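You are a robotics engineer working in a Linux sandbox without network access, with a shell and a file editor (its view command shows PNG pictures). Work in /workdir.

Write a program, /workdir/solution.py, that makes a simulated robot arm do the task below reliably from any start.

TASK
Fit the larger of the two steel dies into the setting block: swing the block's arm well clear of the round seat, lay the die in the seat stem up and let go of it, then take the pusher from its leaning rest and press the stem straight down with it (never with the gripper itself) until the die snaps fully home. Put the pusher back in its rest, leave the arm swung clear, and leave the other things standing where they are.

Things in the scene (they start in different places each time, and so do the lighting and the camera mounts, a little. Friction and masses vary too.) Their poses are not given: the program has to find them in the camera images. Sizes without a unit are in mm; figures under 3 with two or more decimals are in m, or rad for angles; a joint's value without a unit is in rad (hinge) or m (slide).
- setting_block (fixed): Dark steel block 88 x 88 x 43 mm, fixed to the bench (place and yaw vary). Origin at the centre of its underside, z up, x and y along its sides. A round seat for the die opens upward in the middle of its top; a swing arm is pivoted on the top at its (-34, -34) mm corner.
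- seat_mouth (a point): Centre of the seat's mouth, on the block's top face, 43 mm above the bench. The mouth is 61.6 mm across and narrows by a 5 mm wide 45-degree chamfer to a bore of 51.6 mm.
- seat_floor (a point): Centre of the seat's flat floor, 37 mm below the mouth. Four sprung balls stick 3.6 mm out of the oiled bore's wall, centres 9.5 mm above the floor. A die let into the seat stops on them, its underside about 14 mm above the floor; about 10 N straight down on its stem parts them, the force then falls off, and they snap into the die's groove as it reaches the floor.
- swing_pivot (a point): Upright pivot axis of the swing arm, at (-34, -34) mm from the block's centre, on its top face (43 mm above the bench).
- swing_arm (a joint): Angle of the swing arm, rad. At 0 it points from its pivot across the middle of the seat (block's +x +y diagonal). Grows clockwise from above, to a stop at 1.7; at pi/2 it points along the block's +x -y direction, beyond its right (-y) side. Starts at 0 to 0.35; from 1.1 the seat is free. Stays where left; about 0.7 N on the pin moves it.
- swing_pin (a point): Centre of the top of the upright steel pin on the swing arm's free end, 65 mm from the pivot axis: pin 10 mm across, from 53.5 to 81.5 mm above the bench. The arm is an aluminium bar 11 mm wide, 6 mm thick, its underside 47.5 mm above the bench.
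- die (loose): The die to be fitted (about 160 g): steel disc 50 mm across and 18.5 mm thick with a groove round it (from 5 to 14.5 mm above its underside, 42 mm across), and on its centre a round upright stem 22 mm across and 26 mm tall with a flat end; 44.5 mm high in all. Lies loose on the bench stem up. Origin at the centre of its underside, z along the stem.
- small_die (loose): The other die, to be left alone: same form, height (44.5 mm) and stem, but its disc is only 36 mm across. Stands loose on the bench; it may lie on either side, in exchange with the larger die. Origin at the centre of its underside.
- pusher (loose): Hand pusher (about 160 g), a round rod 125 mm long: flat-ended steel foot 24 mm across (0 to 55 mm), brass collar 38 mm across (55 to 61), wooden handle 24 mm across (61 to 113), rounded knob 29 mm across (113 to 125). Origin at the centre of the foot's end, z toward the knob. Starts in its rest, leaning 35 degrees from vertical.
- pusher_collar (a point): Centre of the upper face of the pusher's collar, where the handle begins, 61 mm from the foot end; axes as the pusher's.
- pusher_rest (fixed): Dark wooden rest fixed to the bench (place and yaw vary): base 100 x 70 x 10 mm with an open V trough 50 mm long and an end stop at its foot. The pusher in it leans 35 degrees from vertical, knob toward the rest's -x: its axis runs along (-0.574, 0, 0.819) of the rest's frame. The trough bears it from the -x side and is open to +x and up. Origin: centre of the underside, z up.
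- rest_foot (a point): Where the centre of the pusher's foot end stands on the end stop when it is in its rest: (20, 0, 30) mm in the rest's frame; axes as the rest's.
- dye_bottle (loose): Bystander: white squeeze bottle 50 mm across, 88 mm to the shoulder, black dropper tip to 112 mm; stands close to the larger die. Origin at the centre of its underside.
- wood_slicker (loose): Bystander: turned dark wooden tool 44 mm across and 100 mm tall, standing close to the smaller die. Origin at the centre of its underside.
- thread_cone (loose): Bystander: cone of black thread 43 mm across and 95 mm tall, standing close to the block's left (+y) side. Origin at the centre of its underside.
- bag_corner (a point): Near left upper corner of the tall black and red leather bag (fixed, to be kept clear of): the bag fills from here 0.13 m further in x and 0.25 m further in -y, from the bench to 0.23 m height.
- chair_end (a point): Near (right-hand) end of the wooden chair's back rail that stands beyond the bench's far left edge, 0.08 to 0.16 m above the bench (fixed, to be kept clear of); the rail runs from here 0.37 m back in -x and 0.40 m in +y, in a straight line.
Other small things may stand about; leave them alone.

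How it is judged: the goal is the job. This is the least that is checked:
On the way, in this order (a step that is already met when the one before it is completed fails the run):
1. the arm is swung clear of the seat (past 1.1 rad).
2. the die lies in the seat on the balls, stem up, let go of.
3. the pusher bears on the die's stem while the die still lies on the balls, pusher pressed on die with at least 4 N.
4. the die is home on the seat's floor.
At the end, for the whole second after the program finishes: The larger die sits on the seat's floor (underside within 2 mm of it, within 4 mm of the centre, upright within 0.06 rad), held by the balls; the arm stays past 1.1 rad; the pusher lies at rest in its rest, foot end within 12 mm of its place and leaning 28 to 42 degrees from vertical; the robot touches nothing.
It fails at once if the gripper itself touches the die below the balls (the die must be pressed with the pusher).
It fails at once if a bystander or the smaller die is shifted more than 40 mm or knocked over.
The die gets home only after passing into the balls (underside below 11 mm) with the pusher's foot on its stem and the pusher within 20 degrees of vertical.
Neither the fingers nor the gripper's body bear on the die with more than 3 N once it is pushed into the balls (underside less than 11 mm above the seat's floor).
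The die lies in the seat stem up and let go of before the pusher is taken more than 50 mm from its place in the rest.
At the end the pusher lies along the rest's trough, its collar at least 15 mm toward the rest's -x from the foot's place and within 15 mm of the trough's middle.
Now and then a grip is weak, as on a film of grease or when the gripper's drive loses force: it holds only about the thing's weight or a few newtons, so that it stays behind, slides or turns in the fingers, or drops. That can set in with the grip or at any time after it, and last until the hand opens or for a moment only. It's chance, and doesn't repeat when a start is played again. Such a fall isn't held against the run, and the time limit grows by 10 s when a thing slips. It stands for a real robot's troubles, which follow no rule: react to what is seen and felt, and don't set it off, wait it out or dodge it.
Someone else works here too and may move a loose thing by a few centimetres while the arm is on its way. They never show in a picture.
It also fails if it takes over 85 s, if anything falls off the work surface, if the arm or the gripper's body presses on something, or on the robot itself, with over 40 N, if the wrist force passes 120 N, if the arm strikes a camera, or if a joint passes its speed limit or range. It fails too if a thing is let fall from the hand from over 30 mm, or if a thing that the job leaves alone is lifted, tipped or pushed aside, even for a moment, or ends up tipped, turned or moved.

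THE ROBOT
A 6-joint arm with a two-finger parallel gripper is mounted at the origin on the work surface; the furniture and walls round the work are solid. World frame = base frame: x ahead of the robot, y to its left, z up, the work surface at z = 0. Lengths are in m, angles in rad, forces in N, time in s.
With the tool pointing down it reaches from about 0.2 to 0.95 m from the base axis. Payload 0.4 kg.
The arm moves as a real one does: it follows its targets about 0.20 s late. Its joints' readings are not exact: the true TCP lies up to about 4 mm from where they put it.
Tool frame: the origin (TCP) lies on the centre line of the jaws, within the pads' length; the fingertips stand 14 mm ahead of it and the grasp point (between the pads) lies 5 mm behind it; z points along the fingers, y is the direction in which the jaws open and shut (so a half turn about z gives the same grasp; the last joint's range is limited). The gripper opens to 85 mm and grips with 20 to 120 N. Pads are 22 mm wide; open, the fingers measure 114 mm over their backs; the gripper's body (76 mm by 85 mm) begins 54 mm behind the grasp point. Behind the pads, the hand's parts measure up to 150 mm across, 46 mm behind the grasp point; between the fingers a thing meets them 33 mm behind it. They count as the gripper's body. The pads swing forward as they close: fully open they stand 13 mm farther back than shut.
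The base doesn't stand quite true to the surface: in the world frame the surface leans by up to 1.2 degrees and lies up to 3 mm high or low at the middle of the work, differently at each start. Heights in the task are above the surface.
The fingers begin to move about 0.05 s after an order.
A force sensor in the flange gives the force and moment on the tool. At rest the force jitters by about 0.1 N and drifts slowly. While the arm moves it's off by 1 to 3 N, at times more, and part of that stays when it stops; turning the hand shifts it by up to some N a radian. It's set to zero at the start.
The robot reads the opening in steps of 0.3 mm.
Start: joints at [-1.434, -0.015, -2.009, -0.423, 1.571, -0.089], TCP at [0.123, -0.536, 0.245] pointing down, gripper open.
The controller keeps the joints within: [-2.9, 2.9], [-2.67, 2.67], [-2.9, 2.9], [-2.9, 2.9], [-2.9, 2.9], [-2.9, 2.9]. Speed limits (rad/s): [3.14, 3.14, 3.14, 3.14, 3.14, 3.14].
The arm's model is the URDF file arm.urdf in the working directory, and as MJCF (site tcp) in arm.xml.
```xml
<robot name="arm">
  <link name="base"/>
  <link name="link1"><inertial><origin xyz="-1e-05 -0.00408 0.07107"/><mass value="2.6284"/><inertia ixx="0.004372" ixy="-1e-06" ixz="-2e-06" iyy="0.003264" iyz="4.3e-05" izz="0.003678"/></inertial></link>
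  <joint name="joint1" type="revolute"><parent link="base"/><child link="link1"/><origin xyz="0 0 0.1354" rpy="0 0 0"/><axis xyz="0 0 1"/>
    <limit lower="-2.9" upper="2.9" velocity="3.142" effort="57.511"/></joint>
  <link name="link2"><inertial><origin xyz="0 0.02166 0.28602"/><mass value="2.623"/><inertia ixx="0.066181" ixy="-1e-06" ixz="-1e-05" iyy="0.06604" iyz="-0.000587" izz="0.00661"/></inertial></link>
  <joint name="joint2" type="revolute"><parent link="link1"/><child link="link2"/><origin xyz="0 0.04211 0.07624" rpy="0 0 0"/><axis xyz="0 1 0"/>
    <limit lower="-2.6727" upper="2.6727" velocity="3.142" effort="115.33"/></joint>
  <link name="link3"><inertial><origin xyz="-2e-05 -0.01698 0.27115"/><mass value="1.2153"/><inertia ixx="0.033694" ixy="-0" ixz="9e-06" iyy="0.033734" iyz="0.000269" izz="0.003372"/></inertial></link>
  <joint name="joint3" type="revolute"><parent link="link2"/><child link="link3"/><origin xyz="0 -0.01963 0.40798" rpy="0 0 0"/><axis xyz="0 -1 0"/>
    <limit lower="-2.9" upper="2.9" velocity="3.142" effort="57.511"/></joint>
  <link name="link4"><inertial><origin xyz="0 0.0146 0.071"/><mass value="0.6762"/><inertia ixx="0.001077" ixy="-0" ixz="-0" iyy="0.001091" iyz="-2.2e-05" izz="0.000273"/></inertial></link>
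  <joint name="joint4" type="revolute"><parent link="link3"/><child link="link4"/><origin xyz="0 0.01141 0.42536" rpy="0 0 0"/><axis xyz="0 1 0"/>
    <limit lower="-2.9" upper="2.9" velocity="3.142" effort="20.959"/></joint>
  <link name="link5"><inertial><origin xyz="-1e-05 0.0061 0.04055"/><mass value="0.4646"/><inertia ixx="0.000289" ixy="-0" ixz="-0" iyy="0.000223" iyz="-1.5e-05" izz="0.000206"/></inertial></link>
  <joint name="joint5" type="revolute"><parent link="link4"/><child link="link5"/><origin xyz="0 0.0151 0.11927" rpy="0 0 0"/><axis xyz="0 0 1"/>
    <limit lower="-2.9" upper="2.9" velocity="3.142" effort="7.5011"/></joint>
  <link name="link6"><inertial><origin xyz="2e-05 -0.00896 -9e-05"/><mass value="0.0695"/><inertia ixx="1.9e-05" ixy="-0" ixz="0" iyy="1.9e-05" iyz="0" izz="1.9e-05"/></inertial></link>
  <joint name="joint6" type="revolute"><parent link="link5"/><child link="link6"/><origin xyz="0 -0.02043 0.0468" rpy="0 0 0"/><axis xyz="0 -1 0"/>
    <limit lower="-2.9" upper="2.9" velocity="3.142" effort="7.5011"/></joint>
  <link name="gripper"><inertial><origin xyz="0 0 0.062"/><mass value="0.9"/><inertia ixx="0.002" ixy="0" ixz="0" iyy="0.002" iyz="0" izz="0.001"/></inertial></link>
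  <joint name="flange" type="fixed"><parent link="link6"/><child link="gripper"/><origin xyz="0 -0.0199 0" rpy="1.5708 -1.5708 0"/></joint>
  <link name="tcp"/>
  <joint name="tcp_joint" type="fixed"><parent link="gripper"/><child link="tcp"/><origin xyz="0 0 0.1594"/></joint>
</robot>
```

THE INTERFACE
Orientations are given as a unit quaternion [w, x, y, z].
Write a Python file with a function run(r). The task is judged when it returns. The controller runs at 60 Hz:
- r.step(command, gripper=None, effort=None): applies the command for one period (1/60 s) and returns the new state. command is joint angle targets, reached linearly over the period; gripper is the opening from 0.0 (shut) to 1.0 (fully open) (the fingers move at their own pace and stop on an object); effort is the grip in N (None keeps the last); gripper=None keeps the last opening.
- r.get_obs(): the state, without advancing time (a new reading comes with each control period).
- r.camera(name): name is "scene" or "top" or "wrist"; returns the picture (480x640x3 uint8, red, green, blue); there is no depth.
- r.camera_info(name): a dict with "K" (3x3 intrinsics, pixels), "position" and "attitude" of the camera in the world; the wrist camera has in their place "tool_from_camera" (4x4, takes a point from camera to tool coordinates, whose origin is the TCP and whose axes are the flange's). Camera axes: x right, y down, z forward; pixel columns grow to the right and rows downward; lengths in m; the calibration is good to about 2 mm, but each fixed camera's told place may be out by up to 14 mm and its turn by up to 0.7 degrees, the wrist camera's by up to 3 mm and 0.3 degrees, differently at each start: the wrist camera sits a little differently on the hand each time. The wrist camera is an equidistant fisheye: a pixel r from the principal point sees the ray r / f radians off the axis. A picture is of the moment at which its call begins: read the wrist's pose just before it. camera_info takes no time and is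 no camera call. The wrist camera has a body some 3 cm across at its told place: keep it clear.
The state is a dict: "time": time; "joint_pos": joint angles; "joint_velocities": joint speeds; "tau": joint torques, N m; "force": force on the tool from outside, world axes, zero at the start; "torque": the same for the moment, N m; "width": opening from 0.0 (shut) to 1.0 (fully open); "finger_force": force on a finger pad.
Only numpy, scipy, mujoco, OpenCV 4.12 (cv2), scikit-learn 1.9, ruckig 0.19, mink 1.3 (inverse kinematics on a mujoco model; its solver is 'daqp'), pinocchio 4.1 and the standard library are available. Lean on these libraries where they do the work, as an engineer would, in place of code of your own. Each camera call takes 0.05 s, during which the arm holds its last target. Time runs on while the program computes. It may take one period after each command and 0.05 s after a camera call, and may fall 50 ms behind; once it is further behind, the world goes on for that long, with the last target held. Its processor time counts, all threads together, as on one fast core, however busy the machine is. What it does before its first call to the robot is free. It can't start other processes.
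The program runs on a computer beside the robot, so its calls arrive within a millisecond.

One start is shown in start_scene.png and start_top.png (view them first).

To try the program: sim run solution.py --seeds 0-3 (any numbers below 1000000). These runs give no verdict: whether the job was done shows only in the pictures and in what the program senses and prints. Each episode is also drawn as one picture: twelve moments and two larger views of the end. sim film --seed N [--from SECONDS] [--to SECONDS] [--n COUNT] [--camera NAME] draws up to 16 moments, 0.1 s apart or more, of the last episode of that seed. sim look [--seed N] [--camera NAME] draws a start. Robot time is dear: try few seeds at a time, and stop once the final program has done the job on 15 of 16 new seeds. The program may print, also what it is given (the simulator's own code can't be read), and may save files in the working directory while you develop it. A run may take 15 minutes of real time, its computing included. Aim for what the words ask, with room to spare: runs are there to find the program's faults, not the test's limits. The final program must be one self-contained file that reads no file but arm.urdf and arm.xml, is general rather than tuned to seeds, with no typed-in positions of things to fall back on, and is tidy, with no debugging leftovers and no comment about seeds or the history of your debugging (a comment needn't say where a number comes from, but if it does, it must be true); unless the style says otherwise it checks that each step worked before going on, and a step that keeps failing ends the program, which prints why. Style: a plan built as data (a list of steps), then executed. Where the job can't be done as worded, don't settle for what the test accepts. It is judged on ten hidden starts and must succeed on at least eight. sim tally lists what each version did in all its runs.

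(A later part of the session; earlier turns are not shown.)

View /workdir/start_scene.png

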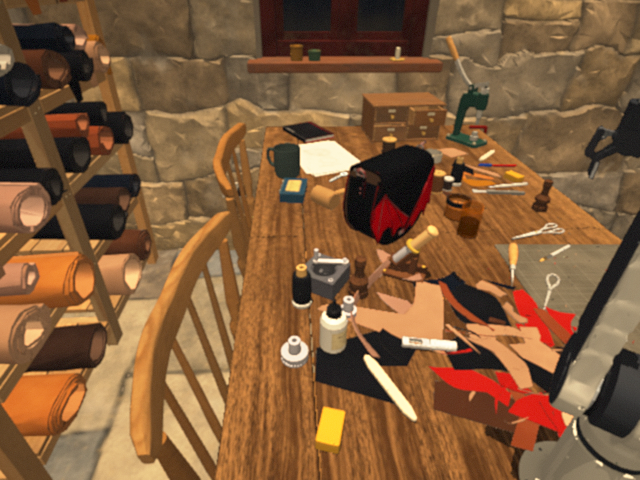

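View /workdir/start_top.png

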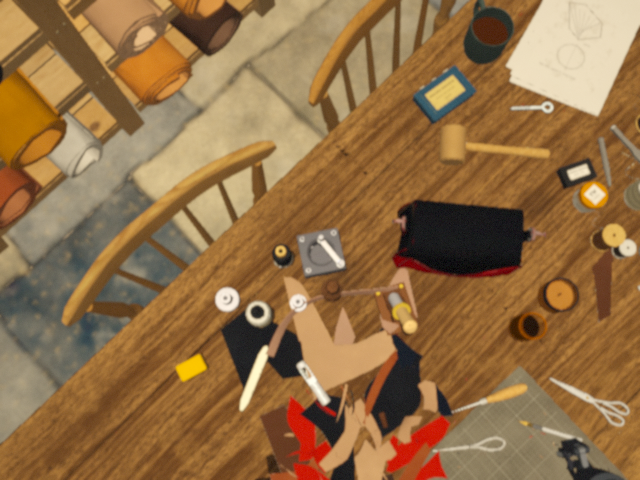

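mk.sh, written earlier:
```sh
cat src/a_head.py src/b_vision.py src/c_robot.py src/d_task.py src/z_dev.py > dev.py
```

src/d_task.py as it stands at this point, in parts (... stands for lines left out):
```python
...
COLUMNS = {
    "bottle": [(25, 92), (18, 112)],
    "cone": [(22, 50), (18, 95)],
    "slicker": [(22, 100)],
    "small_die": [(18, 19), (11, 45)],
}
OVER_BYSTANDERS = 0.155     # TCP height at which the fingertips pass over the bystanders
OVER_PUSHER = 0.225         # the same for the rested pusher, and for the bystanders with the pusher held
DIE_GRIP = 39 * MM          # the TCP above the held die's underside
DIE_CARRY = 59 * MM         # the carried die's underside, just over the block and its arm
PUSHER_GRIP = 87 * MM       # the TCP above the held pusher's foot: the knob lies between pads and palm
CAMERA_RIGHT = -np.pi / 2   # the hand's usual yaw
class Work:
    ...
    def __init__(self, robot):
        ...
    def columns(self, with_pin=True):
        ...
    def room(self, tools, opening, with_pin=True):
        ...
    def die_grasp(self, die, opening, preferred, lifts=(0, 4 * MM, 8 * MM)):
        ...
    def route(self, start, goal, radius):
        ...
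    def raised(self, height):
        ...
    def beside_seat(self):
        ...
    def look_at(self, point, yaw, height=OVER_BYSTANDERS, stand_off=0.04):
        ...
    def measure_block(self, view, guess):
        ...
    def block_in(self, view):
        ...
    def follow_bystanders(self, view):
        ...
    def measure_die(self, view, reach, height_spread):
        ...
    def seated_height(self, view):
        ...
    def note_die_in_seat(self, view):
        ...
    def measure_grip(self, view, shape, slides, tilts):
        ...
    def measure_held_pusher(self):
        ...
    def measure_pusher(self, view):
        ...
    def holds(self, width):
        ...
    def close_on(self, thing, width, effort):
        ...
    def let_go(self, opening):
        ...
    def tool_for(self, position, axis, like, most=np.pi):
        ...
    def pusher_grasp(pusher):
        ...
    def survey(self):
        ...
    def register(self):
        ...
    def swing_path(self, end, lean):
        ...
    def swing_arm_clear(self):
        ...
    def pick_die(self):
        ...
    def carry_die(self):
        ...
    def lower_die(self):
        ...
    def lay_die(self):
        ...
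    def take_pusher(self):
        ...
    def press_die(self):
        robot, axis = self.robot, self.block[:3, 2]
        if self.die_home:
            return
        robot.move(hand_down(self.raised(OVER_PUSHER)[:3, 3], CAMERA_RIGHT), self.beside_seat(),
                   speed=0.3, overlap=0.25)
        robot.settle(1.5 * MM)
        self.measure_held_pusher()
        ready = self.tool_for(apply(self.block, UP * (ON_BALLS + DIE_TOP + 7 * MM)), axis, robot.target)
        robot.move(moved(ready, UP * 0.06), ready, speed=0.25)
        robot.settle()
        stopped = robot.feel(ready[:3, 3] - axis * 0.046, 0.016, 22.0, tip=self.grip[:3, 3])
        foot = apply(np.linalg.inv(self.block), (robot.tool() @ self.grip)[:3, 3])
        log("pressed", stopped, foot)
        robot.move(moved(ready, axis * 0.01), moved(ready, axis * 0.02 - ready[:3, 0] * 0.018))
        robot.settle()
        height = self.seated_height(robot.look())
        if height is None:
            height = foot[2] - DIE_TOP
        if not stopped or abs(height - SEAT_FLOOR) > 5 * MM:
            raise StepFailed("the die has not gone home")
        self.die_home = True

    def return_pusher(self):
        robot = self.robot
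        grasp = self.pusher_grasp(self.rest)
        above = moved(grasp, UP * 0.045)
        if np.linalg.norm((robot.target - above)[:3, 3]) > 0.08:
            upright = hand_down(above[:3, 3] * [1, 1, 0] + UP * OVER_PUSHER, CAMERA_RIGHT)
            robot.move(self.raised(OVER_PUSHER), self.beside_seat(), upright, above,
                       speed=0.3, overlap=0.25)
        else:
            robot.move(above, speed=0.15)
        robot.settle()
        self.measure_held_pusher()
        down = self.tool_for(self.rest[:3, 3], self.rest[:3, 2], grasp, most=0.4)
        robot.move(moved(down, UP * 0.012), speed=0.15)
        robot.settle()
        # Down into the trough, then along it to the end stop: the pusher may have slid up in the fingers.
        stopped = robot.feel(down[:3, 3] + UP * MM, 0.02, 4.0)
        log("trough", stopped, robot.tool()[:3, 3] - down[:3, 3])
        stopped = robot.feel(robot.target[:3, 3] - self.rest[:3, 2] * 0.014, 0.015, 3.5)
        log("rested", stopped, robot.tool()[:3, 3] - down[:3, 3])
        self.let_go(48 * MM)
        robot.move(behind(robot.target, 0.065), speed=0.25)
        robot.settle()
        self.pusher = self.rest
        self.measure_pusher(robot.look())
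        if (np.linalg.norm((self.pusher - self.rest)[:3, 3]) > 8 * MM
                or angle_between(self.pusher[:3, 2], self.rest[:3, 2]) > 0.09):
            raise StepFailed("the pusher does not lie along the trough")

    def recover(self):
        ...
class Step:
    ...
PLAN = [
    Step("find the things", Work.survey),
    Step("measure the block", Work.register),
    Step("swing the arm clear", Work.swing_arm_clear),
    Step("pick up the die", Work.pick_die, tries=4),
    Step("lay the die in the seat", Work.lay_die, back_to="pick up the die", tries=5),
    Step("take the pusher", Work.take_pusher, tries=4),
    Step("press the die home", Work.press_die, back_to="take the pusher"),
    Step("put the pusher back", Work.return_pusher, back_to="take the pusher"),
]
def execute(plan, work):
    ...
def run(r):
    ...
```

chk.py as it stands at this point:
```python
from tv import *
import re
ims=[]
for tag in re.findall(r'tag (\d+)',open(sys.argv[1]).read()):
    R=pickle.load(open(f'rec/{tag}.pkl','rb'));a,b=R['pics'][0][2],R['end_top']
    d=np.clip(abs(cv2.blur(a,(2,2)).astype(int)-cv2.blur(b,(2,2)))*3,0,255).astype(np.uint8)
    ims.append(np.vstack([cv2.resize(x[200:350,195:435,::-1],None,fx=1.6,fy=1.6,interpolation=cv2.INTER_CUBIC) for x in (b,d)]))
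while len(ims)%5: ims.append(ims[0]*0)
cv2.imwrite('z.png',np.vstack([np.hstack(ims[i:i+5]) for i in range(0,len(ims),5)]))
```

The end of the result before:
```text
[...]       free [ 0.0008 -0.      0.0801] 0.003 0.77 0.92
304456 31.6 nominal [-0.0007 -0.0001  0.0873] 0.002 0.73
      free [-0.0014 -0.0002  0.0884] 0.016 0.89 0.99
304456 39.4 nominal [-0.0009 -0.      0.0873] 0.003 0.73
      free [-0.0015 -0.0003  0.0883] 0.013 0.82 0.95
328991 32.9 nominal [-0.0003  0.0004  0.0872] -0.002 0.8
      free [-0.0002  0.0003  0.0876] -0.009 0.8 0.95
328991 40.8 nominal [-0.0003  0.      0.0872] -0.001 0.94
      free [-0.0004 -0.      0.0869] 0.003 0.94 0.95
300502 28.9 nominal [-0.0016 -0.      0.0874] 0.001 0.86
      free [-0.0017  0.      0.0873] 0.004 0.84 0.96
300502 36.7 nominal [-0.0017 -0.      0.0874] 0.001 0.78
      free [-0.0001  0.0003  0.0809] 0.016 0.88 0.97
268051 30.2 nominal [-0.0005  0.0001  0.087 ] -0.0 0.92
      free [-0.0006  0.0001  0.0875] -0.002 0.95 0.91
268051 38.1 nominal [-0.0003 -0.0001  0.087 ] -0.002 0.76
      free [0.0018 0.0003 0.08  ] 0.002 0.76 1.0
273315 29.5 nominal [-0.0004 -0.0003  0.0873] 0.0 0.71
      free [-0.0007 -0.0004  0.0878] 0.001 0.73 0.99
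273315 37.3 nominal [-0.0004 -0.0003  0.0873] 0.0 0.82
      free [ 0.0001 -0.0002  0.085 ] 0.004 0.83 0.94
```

```bash
cd /workdir; cat tr.py; python tr.py 299486 40.3 42.9 4; echo; python tr.py 308711 40.5 43 4; echo; python tr.py 303832 40.6 42.6 4
```

```text
import pickle,sys,numpy as np
from survey import fk
np.set_printoptions(precision=1,suppress=True,linewidth=200,floatmode='fixed')
R=pickle.load(open(f'rec/{sys.argv[1]}.pkl','rb'));t0,t1,k=float(sys.argv[2]),float(sys.argv[3]),int(sys.argv[4])
for q,g,o in [x for x in R['obs'] if t0<=x[2]['time']<=t1][::k]:
    a=fk(o['joint_pos'])[:3,3]*1e3;print('%.2f'%o['time'],a,'cmd-',fk(q)[:3,3]*1e3-a,'F',o['force'],'w %.1f ff %.1f'%(o['width']*85,o['finger_force']))
40.31 [ 407.1 -317.5  116.1] cmd- [-0.1 -0.2 -0.9] F [-1.6  1.5  3.2] w 22.4 ff 78.7
40.38 [ 407.1 -317.6  115.8] cmd- [-0.1 -0.1 -0.5] F [-1.6  1.9  3.2] w 22.4 ff 78.7
40.44 [ 407.2 -317.6  115.6] cmd- [-0.2 -0.1 -1.0] F [-1.5  2.1  3.3] w 22.4 ff 78.7
40.51 [ 407.2 -317.7  115.5] cmd- [-0.2 -0.0 -2.2] F [-1.5  1.9  3.5] w 22.4 ff 78.7
40.58 [ 407.2 -317.7  115.0] cmd- [-0.3 -0.0 -3.0] F [-1.3  1.4  3.5] w 22.4 ff 78.7
40.64 [ 407.2 -317.6  114.0] cmd- [-0.3 -0.1 -3.4] F [-1.3  2.0  3.4] w 22.4 ff 78.7
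40.71 [ 407.1 -317.6  112.9] cmd- [-0.3 -0.1 -3.6] F [-1.1  2.1  3.3] w 22.4 ff 78.7
40.77 [ 407.1 -317.5  111.6] cmd- [-0.2 -0.2 -3.7] F [-2.0  1.9  3.6] w 22.4 ff 78.7
40.84 [ 407.1 -317.5  110.3] cmd- [-0.2 -0.2 -3.7] F [-1.8  1.6  3.5] w 22.4 ff 78.7
40.91 [ 407.1 -317.5  109.0] cmd- [-0.2 -0.3 -3.7] F [-2.1  2.0  2.8] w 22.4 ff 78.7
40.98 [ 407.1 -317.5  107.6] cmd- [-0.2 -0.3 -3.4] F [-1.7  1.4  3.3] w 22.4 ff 78.7
41.04 [ 407.0 -317.5  106.3] cmd- [-0.2 -0.3 -2.1] F [-1.9  1.0  2.5] w 22.4 ff 78.7
41.11 [ 407.2 -317.3  105.4] cmd- [-0.3 -0.6 -1.1] F [-2.1  2.0  3.1] w 22.4 ff 78.7
41.17 [ 407.4 -317.0  104.8] cmd- [-0.7 -1.0 -0.5] F [-1.6  1.8  3.1] w 22.4 ff 78.7
41.24 [ 407.6 -316.9  104.6] cmd- [-0.9 -1.2 -0.3] F [-1.7  2.0  3.6] w 22.4 ff 78.7
41.31 [ 407.5 -317.0  104.5] cmd- [-0.8 -1.1 -0.2] F [-1.7  1.8  3.8] w 22.4 ff 78.7
41.38 [ 407.6 -316.9  104.4] cmd- [-0.8 -1.1 -0.3] F [-1.7  1.8  3.6] w 22.4 ff 78.7
41.44 [ 407.5 -317.0  104.4] cmd- [-0.3 -0.9 -1.2] F [-1.8  2.7  4.5] w 22.4 ff 78.7
41.51 [ 407.6 -317.0  104.2] cmd- [ 0.0 -0.7 -2.0] F [-1.9  4.0  4.9] w 22.4 ff 78.7
41.58 [ 407.9 -317.0  103.8] cmd- [ 0.2 -0.5 -2.5] F [-2.1  5.3  5.7] w 22.4 ff 78.7
41.64 [ 408.2 -316.9  103.3] cmd- [ 0.3 -0.4 -2.8] F [-1.9  5.3  5.6] w 22.4 ff 78.7
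41.71 [ 408.6 -316.8  102.7] cmd- [ 0.3 -0.3 -3.2] F [-2.1  5.4  6.1] w 22.4 ff 78.7
41.77 [ 409.1 -316.6  102.0] cmd- [ 0.3 -0.3 -3.3] F [-2.1  6.9  7.1] w 22.4 ff 78.8
41.84 [ 409.5 -316.3  101.1] cmd- [ 0.3 -0.3 -3.3] F [-2.0  7.7  7.6] w 22.4 ff 78.8
41.91 [ 410.0 -316.3  100.5] cmd- [-0.7 -0.3 -0.5] F [-8.5  9.3 14.4] w 22.4 ff 79.0
41.98 [ 410.2 -316.4  100.5] cmd- [-0.9 -0.1 -0.5] F [-11.7  11.2  18.4] w 22.4 ff 79.7
42.04 [ 410.2 -316.4  100.5] cmd- [-0.9 -0.2 -0.5] F [-11.8  11.2  18.9] w 22.4 ff 79.7
42.11 [ 410.2 -316.4  100.5] cmd- [-0.9 -0.2 -0.5] F [-10.3  10.7  16.8] w 22.4 ff 79.7
42.17 [ 410.1 -316.4  100.5] cmd- [-0.8 -0.2 -0.5] F [-9.1 10.1 15.9] w 22.4 ff 79.7
42.24 [ 409.1 -317.4   99.6] cmd- [0.2 0.8 0.5] F [-0.2  3.4  6.4] w 26.0 ff 0.9
42.31 [ 407.3 -319.2   99.1] cmd- [2.0 2.7 0.9] F [-3.5 -0.7  4.9] w 35.9 ff 0.0
42.38 [ 407.9 -318.1   99.0] cmd- [1.4 1.6 1.1] F [-2.2  1.5  4.5] w 45.7 ff 0.0
42.44 [ 408.6 -317.1   99.0] cmd- [0.6 0.5 1.1] F [-1.3  2.3  4.3] w 47.9 ff 0.0
42.51 [ 408.6 -317.1   99.0] cmd- [0.7 0.5 1.1] F [-1.7  2.3  5.0] w 47.9 ff 0.0
42.58 [ 408.5 -317.2   98.9] cmd- [-0.1  0.1  2.6] F [-1.7  1.7  4.8] w 47.9 ff 0.0
42.64 [ 408.2 -317.3   99.3] cmd- [-2.4 -1.3  6.5] F [-1.8  1.8  4.2] w 47.9 ff 0.0
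42.71 [ 407.6 -317.4  100.6] cmd- [-5.9 -3.6 11.8] F [-1.8  2.1  3.3] w 47.9 ff 0.0
42.77 [ 406.3 -317.3  103.4] cmd- [-9.6 -6.6 17.1] F [-2.6  2.0  3.0] w 47.9 ff 0.0
42.84 [ 403.8 -317.8  108.0] cmd- [-12.5  -9.3  21.4] F [-1.9  1.4  3.4] w 47.9 ff 0.0

40.50 [ 372.1 -323.9  110.9] cmd- [ 0.2  0.2 -0.5] F [-0.6 -0.7 -1.8] w 22.2 ff 78.6
40.57 [ 372.2 -323.9  110.8] cmd- [ 0.1  0.2 -0.7] F [-1.3 -0.7 -1.7] w 22.2 ff 78.6
40.63 [ 372.3 -323.9  110.7] cmd- [ 0.1  0.2 -1.9] F [-1.0 -0.5 -1.9] w 22.2 ff 78.6
40.70 [ 372.3 -323.8  110.3] cmd- [-0.0  0.3 -2.9] F [-0.8 -0.8 -1.5] w 22.2 ff 78.6
40.77 [ 372.4 -323.8  109.5] cmd- [-0.0  0.2 -3.4] F [-1.1 -1.0 -1.9] w 22.2 ff 78.6
40.83 [ 372.4 -323.7  108.4] cmd- [-0.0  0.1 -3.6] F [-0.9 -1.0 -1.9] w 22.2 ff 78.6
40.90 [ 372.4 -323.6  107.1] cmd- [-0.0  0.1 -3.7] F [-0.9 -0.8 -1.7] w 22.2 ff 78.6
40.97 [ 372.4 -323.6  105.8] cmd- [-0.0  0.0 -3.7] F [-0.8 -0.5 -1.7] w 22.2 ff 78.6
41.03 [ 372.3 -323.6  104.5] cmd- [-0.0 -0.0 -3.7] F [-0.0 -0.7 -2.0] w 22.2 ff 78.6
41.10 [ 372.5 -323.4  103.3] cmd- [-0.2 -0.2 -3.8] F [-0.5  0.3 -1.8] w 22.2 ff 78.6
41.17 [ 372.7 -323.2  102.1] cmd- [-0.5 -0.4 -2.7] F [-0.6  0.5 -0.9] w 22.2 ff 78.7
41.23 [ 372.9 -322.9  101.2] cmd- [-0.7 -0.8 -1.7] F [-0.6  1.6 -0.6] w 22.2 ff 78.8
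41.30 [ 373.1 -322.8  100.6] cmd- [-0.9 -1.0 -1.1] F [-0.4  1.3 -0.9] w 22.2 ff 78.8
41.37 [ 373.1 -322.8  100.3] cmd- [-1.1 -1.2 -0.9] F [-0.5  1.8 -0.5] w 22.2 ff 78.8
41.43 [ 373.2 -322.7  100.2] cmd- [-1.2 -1.2 -0.7] F [-0.6  1.5 -0.4] w 22.2 ff 78.8
41.50 [ 373.2 -322.7  100.1] cmd- [-1.2 -1.3 -0.6] F [-0.5  1.9 -0.2] w 22.2 ff 78.8
41.57 [ 373.2 -322.7  100.1] cmd- [-0.8 -1.2 -1.5] F [-0.2  2.2  0.3] w 22.2 ff 78.8
41.63 [ 373.2 -322.7   99.9] cmd- [-0.4 -1.2 -2.2] F [0.4 2.9 1.0] w 22.2 ff 78.9
41.70 [ 373.3 -322.7   99.3] cmd- [-0.1 -1.2 -2.7] F [0.1 4.1 2.6] w 22.2 ff 78.9
41.77 [ 373.5 -322.6   98.7] cmd- [ 0.2 -1.3 -2.9] F [0.2 5.8 3.4] w 22.2 ff 79.0
41.83 [ 373.8 -322.4   97.9] cmd- [ 0.4 -1.4 -3.0] F [0.7 6.3 3.3] w 22.2 ff 79.0
41.90 [ 374.2 -322.1   96.9] cmd- [ 0.5 -1.7 -2.9] F [0.6 5.9 4.1] w 22.2 ff 79.0
41.97 [ 374.6 -321.8   95.9] cmd- [ 0.7 -2.0 -2.8] F [1.1 6.3 3.7] w 22.2 ff 79.0
42.03 [ 375.0 -321.4   94.9] cmd- [ 0.9 -2.4 -2.5] F [0.6 6.0 4.2] w 22.2 ff 79.0
42.10 [ 375.3 -321.1   93.8] cmd- [ 1.1 -2.7 -2.3] F [0.8 6.8 4.3] w 22.2 ff 79.0
42.17 [ 375.6 -321.4   93.7] cmd- [ 0.3 -1.4  0.0] F [-11.2  11.4  17.2] w 22.2 ff 80.8
42.23 [ 375.7 -321.4   93.7] cmd- [ 0.2 -1.3  0.0] F [-12.3  11.3  16.7] w 22.2 ff 80.8
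42.30 [ 375.7 -321.4   93.7] cmd- [ 0.2 -1.3  0.0] F [-12.7  10.9  16.9] w 22.2 ff 80.9
42.37 [ 375.7 -321.4   93.7] cmd- [ 0.2 -1.3 -0.0] F [-11.6  10.6  15.8] w 22.2 ff 80.9
42.43 [ 375.7 -321.4   93.7] cmd- [ 0.2 -1.3 -0.0] F [-11.0  10.4  15.0] w 22.2 ff 80.9
42.50 [ 373.5 -323.5   92.0] cmd- [2.4 0.8 1.7] F [-0.3 -1.0 -1.2] w 30.7 ff 0.0
42.57 [ 372.8 -324.5   92.1] cmd- [3.1 1.8 1.6] F [-1.2 -0.2  0.0] w 40.5 ff 0.0
42.63 [ 373.5 -323.9   92.3] cmd- [2.4 1.2 1.4] F [-1.1 -0.7 -0.4] w 47.6 ff 0.0
42.70 [ 374.5 -323.1   92.5] cmd- [1.4 0.4 1.2] F [-1.1 -0.9 -0.4] w 47.9 ff 0.0
42.77 [ 375.0 -322.8   92.6] cmd- [0.7 0.0 1.4] F [-1.3 -1.4 -0.6] w 47.9 ff 0.0
42.83 [ 375.2 -322.8   92.8] cmd- [-1.6 -0.5  4.2] F [-1.5 -1.1 -0.1] w 47.9 ff 0.0
42.90 [ 375.1 -322.5   93.0] cmd- [-5.2 -1.8  9.5] F [-1.2 -0.9 -1.1] w 47.9 ff 0.0
42.97 [ 374.3 -322.9   95.5] cmd- [-9.6 -2.5 14.5] F [-0.9 -0.5 -0.5] w 47.9 ff 0.0

40.61 [ 400.0 -310.3  110.0] cmd- [-0.1  0.0 -0.7] F [ 1.8  1.0 -1.1] w 22.7 ff 78.7
40.67 [ 400.0 -310.4  109.9] cmd- [-0.1  0.1 -1.9] F [ 1.7  0.9 -0.8] w 22.7 ff 78.7
40.74 [ 400.0 -310.4  109.5] cmd- [-0.1  0.1 -2.9] F [ 1.6  0.7 -0.4] w 22.7 ff 78.7
40.81 [ 400.0 -310.4  108.6] cmd- [-0.1  0.1 -3.4] F [ 1.9  0.9 -0.5] w 22.7 ff 78.7
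40.88 [ 400.0 -310.4  107.5] cmd- [-0.1  0.1 -3.6] F [ 1.6  0.1 -0.2] w 22.7 ff 78.7
40.94 [ 399.9 -310.3  106.3] cmd- [-0.0  0.1 -3.7] F [ 1.6  0.6 -0.3] w 22.7 ff 78.7
41.01 [ 399.9 -310.3  105.0] cmd- [-0.0  0.0 -3.7] F [ 1.9  0.6 -0.2] w 22.7 ff 78.7
41.08 [ 399.9 -310.3  103.6] cmd- [-0.0  0.0 -3.7] F [ 1.0  0.4 -0.8] w 22.7 ff 78.7
41.14 [ 399.9 -310.3  102.3] cmd- [ 0.0  0.0 -3.7] F [ 0.9  0.3 -0.5] w 22.7 ff 78.7
41.21 [ 399.9 -310.3  101.0] cmd- [ 0.0  0.0 -2.4] F [ 1.5  0.4 -0.8] w 22.7 ff 78.7
41.27 [ 399.8 -310.2   99.9] cmd- [ 0.1 -0.0 -1.2] F [ 1.2  0.9 -0.7] w 22.7 ff 78.7
41.34 [ 399.8 -310.2   99.2] cmd- [ 0.1 -0.1 -0.6] F [ 1.4  1.2 -0.8] w 22.7 ff 78.7
41.41 [ 399.9 -310.3   98.9] cmd- [ 0.0 -0.0 -0.3] F [ 1.6  1.3 -0.7] w 22.7 ff 78.7
41.48 [ 399.9 -310.3   98.8] cmd- [ 0.0 -0.0 -0.2] F [ 1.7  1.4 -0.6] w 22.7 ff 78.7
41.54 [ 399.9 -310.3   98.7] cmd- [ 0.0 -0.0 -0.1] F [ 1.8  1.2 -0.5] w 22.7 ff 78.7
41.61 [ 399.9 -310.3   98.7] cmd- [ 0.6  0.1 -0.9] F [ 1.7  1.1 -0.6] w 22.7 ff 78.7
41.67 [ 399.9 -310.3   98.5] cmd- [ 1.1  0.3 -1.5] F [ 1.6  1.0 -0.6] w 22.7 ff 78.7
41.74 [ 400.0 -310.4   97.9] cmd- [ 1.7  0.5 -1.8] F [ 1.7  1.1 -0.7] w 22.7 ff 78.7
41.81 [ 400.2 -310.5   97.7] cmd- [0.2 0.3 0.2] F [-4.0  2.3  5.5] w 22.7 ff 79.2
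41.88 [ 400.3 -310.6   97.7] cmd- [0.1 0.5 0.3] F [-8.7  3.9  9.9] w 22.7 ff 79.7
41.94 [ 400.3 -310.7   97.7] cmd- [0.1 0.5 0.3] F [-8.7  3.7  9.5] w 22.7 ff 79.7
42.01 [ 400.3 -310.6   97.7] cmd- [0.1 0.5 0.2] F [-6.6  3.2  8.0] w 22.7 ff 79.7
42.08 [ 400.3 -310.6   97.7] cmd- [0.1 0.5 0.2] F [-5.4  2.4  7.0] w 22.7 ff 79.6
42.14 [ 400.4 -310.4   97.5] cmd- [0.0 0.2 0.4] F [1.3 0.3 0.3] w 26.3 ff 0.0
42.21 [ 400.4 -310.1   97.2] cmd- [ 0.0 -0.0  0.7] F [0.8 1.0 1.0] w 36.1 ff 0.0
42.27 [ 400.1 -310.2   97.0] cmd- [0.3 0.1 0.9] F [0.8 0.2 0.8] w 46.0 ff 0.0
42.34 [ 400.2 -310.1   97.1] cmd- [ 0.2 -0.1  0.8] F [0.9 0.3 1.1] w 47.9 ff 0.0
42.41 [ 400.2 -310.1   97.3] cmd- [ 0.2 -0.0  0.7] F [1.2 0.2 1.2] w 47.9 ff 0.0
42.48 [ 400.1 -310.2   97.4] cmd- [-0.7 -0.3  2.0] F [1.3 0.5 0.6] w 47.9 ff 0.0
42.54 [ 400.1 -310.1   97.8] cmd- [-3.6 -1.1  5.9] F [1.3 0.5 0.7] w 47.9 ff 0.0
```

```bash
cd /workdir; cat out1.txt out2.txt | grep -E "^seed.*ran| die \[|BYST" | cut -c1-140
python - <<'E'
p='src/d_task.py'; s=open(p).read()
s=s.replace('''            raise StepFailed("the die has not gone home")
        self.die_home = True
''','''            raise StepFailed("the die has not gone home")
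        self.die_home = True
        # If the foot seemed to go lower than the stem's end now stands, the pusher slid up in the fingers.
        self.grip = moved(self.grip, -UP * max(0.0, SEAT_FLOOR + DIE_TOP - foot[2] - 2 * MM))
''')
s=s.replace('''        # Down into the trough, then along it to the end stop: the pusher may have slid up in the fingers.
''','''        # Down into the trough, along it to the end stop, and a little back, so as to let go without a jolt.
''')
s=s.replace('''self.rest[:3, 2] * 0.014, 0.015, 3.5)
        log("rested", stopped, robot.tool()[:3, 3] - down[:3, 3])
''','''self.rest[:3, 2] * 0.014, 0.012, 3.5, give=2 * MM)
        log("rested", stopped, robot.tool()[:3, 3] - down[:3, 3])
        robot.move(behind(robot.target, 0.8 * MM))
        robot.wait(0.2)
''')
s=s.replace("self.rest[:3, 2]) > 0.09","self.rest[:3, 2]) > 0.06")
open(p,'w').write(s)
E
cat > src/z_inj2.py <<'E'

_N = dict(ret=0, die=0)
_ret = Work.return_pusher
def _r(self):
    _ret(self); _N["ret"] += 1
    if _N["ret"] == 1: raise StepFailed("INJ pretend the pusher lies badly")
PLAN[-1].action = _r
_md = Work.measure_die
def _m(self, view, reach, hs):
    _md(self, view, reach, hs); _N["die"] += 1
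    if _N["die"] == 1:
        away = unit((self.die[:3,3] - self.bystanders["bottle"]) * [1,1,0])
        self.die = moved(self.die, 0.03 * turn(UP * 0.9) @ away); log("INJ die estimate moved 30 mm")
Work.measure_die = _m
E
sh mk.sh; cat dev.py src/z_inj2.py > inj.py; sim run inj.py --seeds 23 > o1.txt; sim run dev.py --seeds 32 > o2.txt; cat o1.txt o2.txt | cut -c1-200
```

```text
seed 14: ran (43.42 s, 0.18 s of it while the program computed)
     13.4 die [ 0.436  -0.0568 -0.0041] moved [-0.      0.0033 -0.003 ] 0.9474
     14.9 die [ 0.436  -0.055  -0.0057] moved [-0.      0.0018 -0.0016] 0.7736
seed 15: ran (44.62 s, 0.35 s of it while the program computed)
     12.8 die [ 0.4181  0.1136 -0.0008] moved [-0.0017 -0.0046  0.0009] 1.0000
     14.3 die [ 0.418   0.1146 -0.0022] moved [-0.0002  0.001  -0.0013] 1.0000
seed 16: ran (42.8 s, 0.13 s of it while the program computed)
     12.8 die [ 0.4428 -0.0904  0.0003] moved [-0.0008  0.0005 -0.0007] 0.9750
     14.3 die [ 0.4432 -0.0895  0.    ] moved [ 0.0004  0.0009 -0.0002] 0.8692
seed 17: ran (42.96 s, 0.23 s of it while the program computed)
     13.1 die [ 0.4193 -0.0868 -0.0011] moved [-0.0023  0.0006 -0.0012] 0.9271
     14.5 die [ 0.4191 -0.0851 -0.0026] moved [-0.0001  0.0017 -0.0015] 0.8423
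seed 23: ran (45.18 s, 0.49 s of it while the program computed)
     12.8 die [ 0.433  -0.0766 -0.0002] moved [-0.0004  0.0004 -0.0026] 0.9792
     14.2 die [ 0.4327 -0.0755 -0.0005] moved [-0.0003  0.001  -0.0003] 0.8333
seed 24: ran (44.6 s, 0.67 s of it while the program computed)
     13.1 die [0.4435 0.121  0.0004] moved [-0.0049 -0.0008  0.0016] 1.0000
     14.5 die [ 0.4431  0.1219 -0.0003] moved [-0.0003  0.0009 -0.0007] 0.9806
seed 25: ran (46.02 s, 0.18 s of it while the program computed)
     13.4 die [ 0.4214  0.1275 -0.0023] moved [ 0.0007 -0.0031 -0.002 ] 1.0000
     15.1 die [ 0.4213  0.1287 -0.0025] moved [-0.0002  0.0012 -0.0001] 1.0000
seed 26: ran (44.73 s, 0.28 s of it while the program computed)
     13.2 die [ 0.4239 -0.0717 -0.005 ] moved [-0.0023 -0.0039 -0.0026] 0.9053
     14.7 die [ 0.4243 -0.0686 -0.0075] moved [ 0.0005  0.0031 -0.0026] 0.7761
seed 27: ran (41.79 s, 0.29 s of it while the program computed)
     12.8 die [ 0.4468 -0.0778 -0.0019] moved [ 0.0001  0.0035 -0.0018] 0.9789
     14.3 die [ 0.4475 -0.0763 -0.0047] moved [ 0.0007  0.0015 -0.0028] 0.8540
seed 28: ran (45.11 s, 0.38 s of it while the program computed)
     13.2 die [0.4291 0.1213 0.0006] moved [-0.0023  0.0003 -0.0007] 1.0000
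     14.8 die [ 0.4289  0.1218 -0.0001] moved [-0.0002  0.0005 -0.0007] 0.9706
seed 29: ran (43.83 s, 0.25 s of it while the program computed)
     13.2 die [ 0.4103  0.0973 -0.0025] moved [ 0.0002  0.005  -0.0021] 0.9338
     14.8 die [ 0.41    0.0979 -0.0031] moved [-0.0002  0.0006 -0.0006] 0.9907
seed 30: ran (43.23 s, 0.28 s of it while the program computed)
     13.1 die [ 0.4611  0.0937 -0.0047] moved [ 0.0012  0.0038 -0.0022] 0.9368
     14.6 die [ 0.4608  0.0942 -0.0054] moved [-0.0003  0.0005 -0.0007] 0.8598
seed 31: ran (42.49 s, 0.12 s of it while the program computed)
     12.9 die [ 0.4278 -0.0663 -0.0047] moved [-0.0018  0.0061 -0.0054] 0.9579
     14.3 die [ 0.4278 -0.0647 -0.0053] moved [ 0.0001  0.0016 -0.0007] 0.7920
seed 32: ran (45.08 s, 0.28 s of it while the program computed)
     12.9 die [ 0.468   0.1261 -0.0002] moved [ 0.0049  0.0001 -0.0018] 0.9878
     14.5 die [ 0.4674  0.1267 -0.0007] moved [-0.0005  0.0006 -0.0006] 0.9714
seed 23: ran (54.45 s, 0.3 s of it while the program computed)
  peaks (forces smoothed over 0.04 s; joint_speed as a share of its limit): {'wrist_N': 23.37, 'joint_speed': 0.59}
  printed:
      0.0 == find the things
      0.0 == measure the block
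      2.8 block [ 0.5695 -0.088   0.0024] [0.0006 0.001  1.    ] 1.0000 0.2300 0.8474 [ 0.     -0.      0.0002  0.0001  0.     -0.    ]
      2.8 rest [ 0.4508 -0.296   0.034 ] [ 0.4543 -0.2913  0.0324] 0.8491 bag [ 0.5445 -0.373   0.0024]
      2.8 == swing the arm clear
      4.6 block [ 0.5703 -0.0872  0.0027] [0.0001 0.003  1.    ] 1.0000 0.2000 0.8351 [ 0.0006 -0.0008  0.0001  0.0006  0.0003 -0.    ]
      4.6 swing room [0.0171 0.017  0.0168 0.0168 0.0171 0.017  0.0168 0.0167]
     11.4 block [ 0.5703 -0.0869  0.0027] [-0.0008  0.0045  1.    ] 0.9875 1.5200 1.4101 [-0.     -0.0002  0.      0.0027  0.0017 -0.0013]
     11.4 == pick up the die
     12.8 die [ 0.433  -0.0766 -0.0002] moved [-0.0004  0.0004 -0.0026] 0.9792
     12.8 INJ die estimate moved 30 mm
     12.8 room 0.0254 -90.0000 0.0000
     14.4 die [ 0.4335 -0.0755 -0.0007] moved [ 0.0272 -0.0127 -0.0005] 0.8095
     14.4 room 0.0184 -82.5000 0.0000
     16.1 die [ 0.4328 -0.0754 -0.0009] moved [-0.0007  0.0002 -0.0003] 0.8704
     17.6 == lay the die in the seat
     17.6 room 0.0242 -82.5000 0.0000
     17.6 route 1 True
     19.2 held [-0.0008 -0.0002  0.0391] [-0.0027 -0.0005 -1.    ] 0.7890 0.0197 59.8215
     24.4 laid False [-0.0005  0.0008  0.0181]
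     25.6 seated [-0.     -0.      0.0188] 1.0000
     25.6 == take the pusher
     28.2 pusher [ 0.      0.004  -0.0017] 35.3063 0.7314
     28.2 pusher room [0.0343]
     30.8 == press the die home
     32.9 held [0.0005 0.0001 0.087 ] [ 0.     -0.0002 -1.    ] 0.8552 0.0227 78.2708
     37.0 pressed True [0.003  0.     0.0494]
     37.8 seated [-0.0001  0.0002  0.0047] 0.8506
     37.8 == put the pusher back
     41.1 held [ 0.0004 -0.0002  0.087 ] [-0.0002 -0.0006 -1.    ] 0.7537 0.0227 78.9647
     42.9 trough False [0.     0.0001 0.0012]
     43.5 rested True [ 0.0009 -0.0003  0.0004]
     45.2 pusher [ 0.0002  0.0001 -0.0002] 35.3251 0.7607
    45.2 s: could not put the pusher back: INJ pretend the pusher lies badly
     45.2 == take the pusher
     46.0 pusher [0.     0.     0.0001] 35.3695 0.7784
     46.0 pusher room [0.0342]
     48.5 == press the die home
     48.5 == put the pusher back
     48.8 held [ 0.0003 -0.0002  0.0871] [-0.     -0.0006 -1.    ] 0.7483 0.0230 78.1567
     50.6 trough False [-0.      0.0001  0.0012]
     51.3 rested True [ 0.0012 -0.0002  0.0002]
     53.0 pusher [ 0.0001  0.0003 -0.0002] 35.2390 0.7831
    Done after 53.0 s: the die is home and the pusher is back in its rest.
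    tag 299486
seed 23 drawn, picture: /workdir/pics/film_50_23.png
1 run
seed 32: ran (46.11 s, 1.21 s of it while the program computed)
  peaks (forces smoothed over 0.04 s; joint_speed as a share of its limit): {'wrist_N': 23.39, 'joint_speed': 0.73}
  printed:
      0.0 == find the things
      0.0 == measure the block
      2.8 block [ 0.539  -0.092   0.0017] [ 0.0005 -0.0003  1.    ] 0.9946 0.2500 0.7588 [ 0.      0.      0.0001 -0.      0.     -0.    ]
      2.8 rest [ 0.4205 -0.308   0.0312] [ 0.4207 -0.3077  0.0317] 0.9242 bag [ 0.5419 -0.3773  0.0017]
      2.8 == swing the arm clear
      4.7 block [ 0.5381 -0.092   0.0013] [0.0007 0.0014 1.    ] 0.9972 0.2300 0.3759 [-0.0007  0.0001 -0.0002  0.     -0.0008  0.    ]
      4.7 swing room [0.0205 0.0202 0.0199 0.0197 0.0205 0.0202 0.0198 0.0196]
     11.6 block [ 0.5381 -0.092   0.0011] [-0.0038  0.0014  1.    ] 0.9837 1.5400 1.2591 [-0.0007  0.0004 -0.0001  0.0008 -0.0012 -0.0005]
     11.6 == pick up the die
     13.0 die [ 0.468   0.1261 -0.0001] moved [ 0.0049  0.     -0.0018] 0.9864
     13.0 room 0.0155 -75.0000 0.0000
     14.6 die [ 0.4674  0.1266 -0.0007] moved [-0.0005  0.0006 -0.0006] 0.9714
     16.1 == lay the die in the seat
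     16.1 room 0.0242 -75.0000 0.0000
     16.1 route 3 True
     19.3 held [-0.0004  0.0001  0.0395] [ 0.0017  0.0012 -1.    ] 0.9856 0.0197 60.0680
     22.4 laid True [0.0005 0.0003 0.0192]
     23.7 seated [ 0.0003 -0.0002  0.0182] 0.9993
     23.7 == take the pusher
     26.2 pusher [-0.003   0.0008 -0.0002] 35.3640 0.4403
    26.2 s: could not take the pusher: the pusher is not to be seen at its rest
     26.2 == take the pusher
     26.7 pusher [-0.0028  0.0009 -0.0005] 35.4539 0.4335
    26.7 s: could not take the pusher: the pusher is not to be seen at its rest
     26.7 == take the pusher
     27.2 pusher [-0.0006  0.0025 -0.0035] 35.6034 0.5475
     27.2 pusher room [0.0663]
     30.1 == press the die home
     32.2 held [-0.0011 -0.0003  0.0873] [ 0.0013  0.0006 -1.    ] 0.8419 0.0230 78.2786
     36.2 pressed True [ 0.003  -0.001   0.0486]
     37.2 seated [ 0.0005 -0.0001  0.0071] 1.0000
     37.2 == put the pusher back
     40.4 held [-0.0014 -0.0002  0.0873] [ 0.0022  0.0029 -1.    ] 0.8479 0.0230 78.4369
     42.2 trough False [-0.      0.      0.0013]
     42.8 rested True [ 0.0007 -0.0002  0.0003]
     44.7 pusher [ 0.0011  0.0016 -0.0014] 35.7637 0.6505
    Done after 44.7 s: the die is home and the pusher is back in its rest.
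    tag 308711
seed 32 drawn, picture: /workdir/pics/film_51_32.png
1 run
```

```bash
cd /workdir; cat tv.py | head -40; cat > tp.py <<'E'
import pickle,sys
from tv import *
ims=[]
for tag in sys.argv[1:]:
    R=pickle.load(open(f'rec/{tag}.pkl','rb'));cam=Camera(R['info']['wrist'])
    F=[f for f in R['fits'] if f[1]=='PUSHER' and 20<f[0]<35]
    ts=sorted({f[0] for f in F})
    for T in (ts[0],ts[-1]) if len(ts)>1 else ts:
        t,n,g,(p,q),im,tool,op,cor,a=max((f for f in F if f[0]==T),key=lambda f:f[3][1])
        cam.correction=cor;v=View(im,cam,tool,op)
        i=draw(v,PUSHER,p,3,110);cv2.putText(i,f'{tag} {t:.1f} {q:.2f}',(5,20),0,.6,(0,255,255),2);ims.append(i)
while len(ims)%3: ims.append(ims[0]*0)
cv2.imwrite('z.png',np.vstack([np.hstack(ims[i:i+3]) for i in range(0,len(ims),3)]))
E
python tp.py 308711 304456 300502 328991 273315
```

View /workdir/z.png

```text
import pickle,glob,time,sys
exec(open('src/a_head.py').read()+open('src/b_vision.py').read())
np.set_printoptions(precision=4,suppress=True,linewidth=160)
def draw(v,shape,pose,s=4,half=80):
    c=v.project(apply(pose,[[0,0,.04]]))[0].astype(int)
    M=np.array([[s,0,(half-c[0])*s],[0,s,(half-c[1])*s]],float)
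    im=cv2.warpAffine(np.ascontiguousarray(v.image[...,::-1]),M,(2*half*s,)*2,flags=cv2.INTER_CUBIC)
    for p,*_ in outline(shape,pose,v):
        for u in v.project(apply(pose,p)): cv2.circle(im,tuple((u*s+M[:,2]).round().astype(int)),1,(0,255,0),-1)
    return im
if __name__=='__main__':
  rows=[]
  for f in sorted(glob.glob('data/s*')):
    o=pickle.load(open(f,'rb'));t=time.process_time()
    top=View(o['top'][0],Camera(o['top'][1]));wc=Camera(o['wi'])
    b=find_block([top],np.zeros(3),.95,5*MM);print('top block',b[:3,3],bearing(b[:3,0]),'bag',find_bag(top),time.process_time()-t)
    V=[View(i,wc,T) for T,i in o['views']]
    b=find_block([V[2]],b[:3,3],.05,2*MM);print(' wrist',b[:3,3],bearing(b[:3,0]))
    for k in (2,4,5,6):
        p,q=fit(BLOCK,b,[V[k]],spread_of(10,3,.01,.1));print('  ',k,p[:3,3],p[:3,2],bearing(p[:3,0]).round(3),round(q,2))
    t=time.process_time();b,q=fit(BLOCK,b,[V[2],V[5],V[6]],spread_of(10,3,.012,.1),calibrate=True);print('  all',b[:3,3],b[:3,2],q,wc.correction,time.process_time()-t)
    print(' swing',[find_swing_angle([V[k]],b) for k in (2,5,6)])
    c=b[:3,3]
    for n in TEMPLATES:
        t=time.process_time();print(' ',n,sweep(n,[top],c,.3,3*MM),sweep(n,[V[0],V[2],V[4]],c,.3,3*MM),round(time.process_time()-t,2))
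    sd=sweep('small_die',[top],c,.3)[0];print('  slick',sweep('slicker',[top],sd,.11),sweep('slicker',[V[0],V[2],V[4]],sd,.12))
    d,_=sweep('die',[V[3],V[4]],c,.3);d=pose_of(d)
    for vs in ([3],[4],[3,4]):
        p,q=fit(DIE,d,[V[k] for k in vs],spread_of(8,2,.01));print('  die',vs,p[:3,3],round(q,2))
    d=p
    t=time.process_time();pt,l=find_rested_pusher([top],c,.35);print(' pusher top',pt[:3,3],bearing(pt[:3,0]),l,time.process_time()-t)
    pu,l=find_rested_pusher([V[0],V[2]],pt[:3,3]*[1,1,0],.08);print(' pusher',pu[:3,3],bearing(pu[:3,0]),l)
    for vs in ([0],[1],[2],[0,1,2]):
        p,q=fit(PUSHER,pu,[V[k] for k in vs],spread_of(8,3,.03,.15));print('  pusher',vs,p[:3,3],apply(p,[0,0,.125]),np.degrees(angle_between(p[:3,2],UP)).round(1),round(q,2))
    rows.append(np.hstack([draw(V[0],PUSHER,p,3),draw(V[2],PUSHER,p,3),draw(V[1],PUSHER,p,3)]))
  cv2.imwrite('z.png',np.vstack(rows))
  cv2.imwrite('m.png',np.hstack([V[0].image[...,::-1]//2+(V[0].open_view[...,None]*100).astype(np.uint8)]))
```

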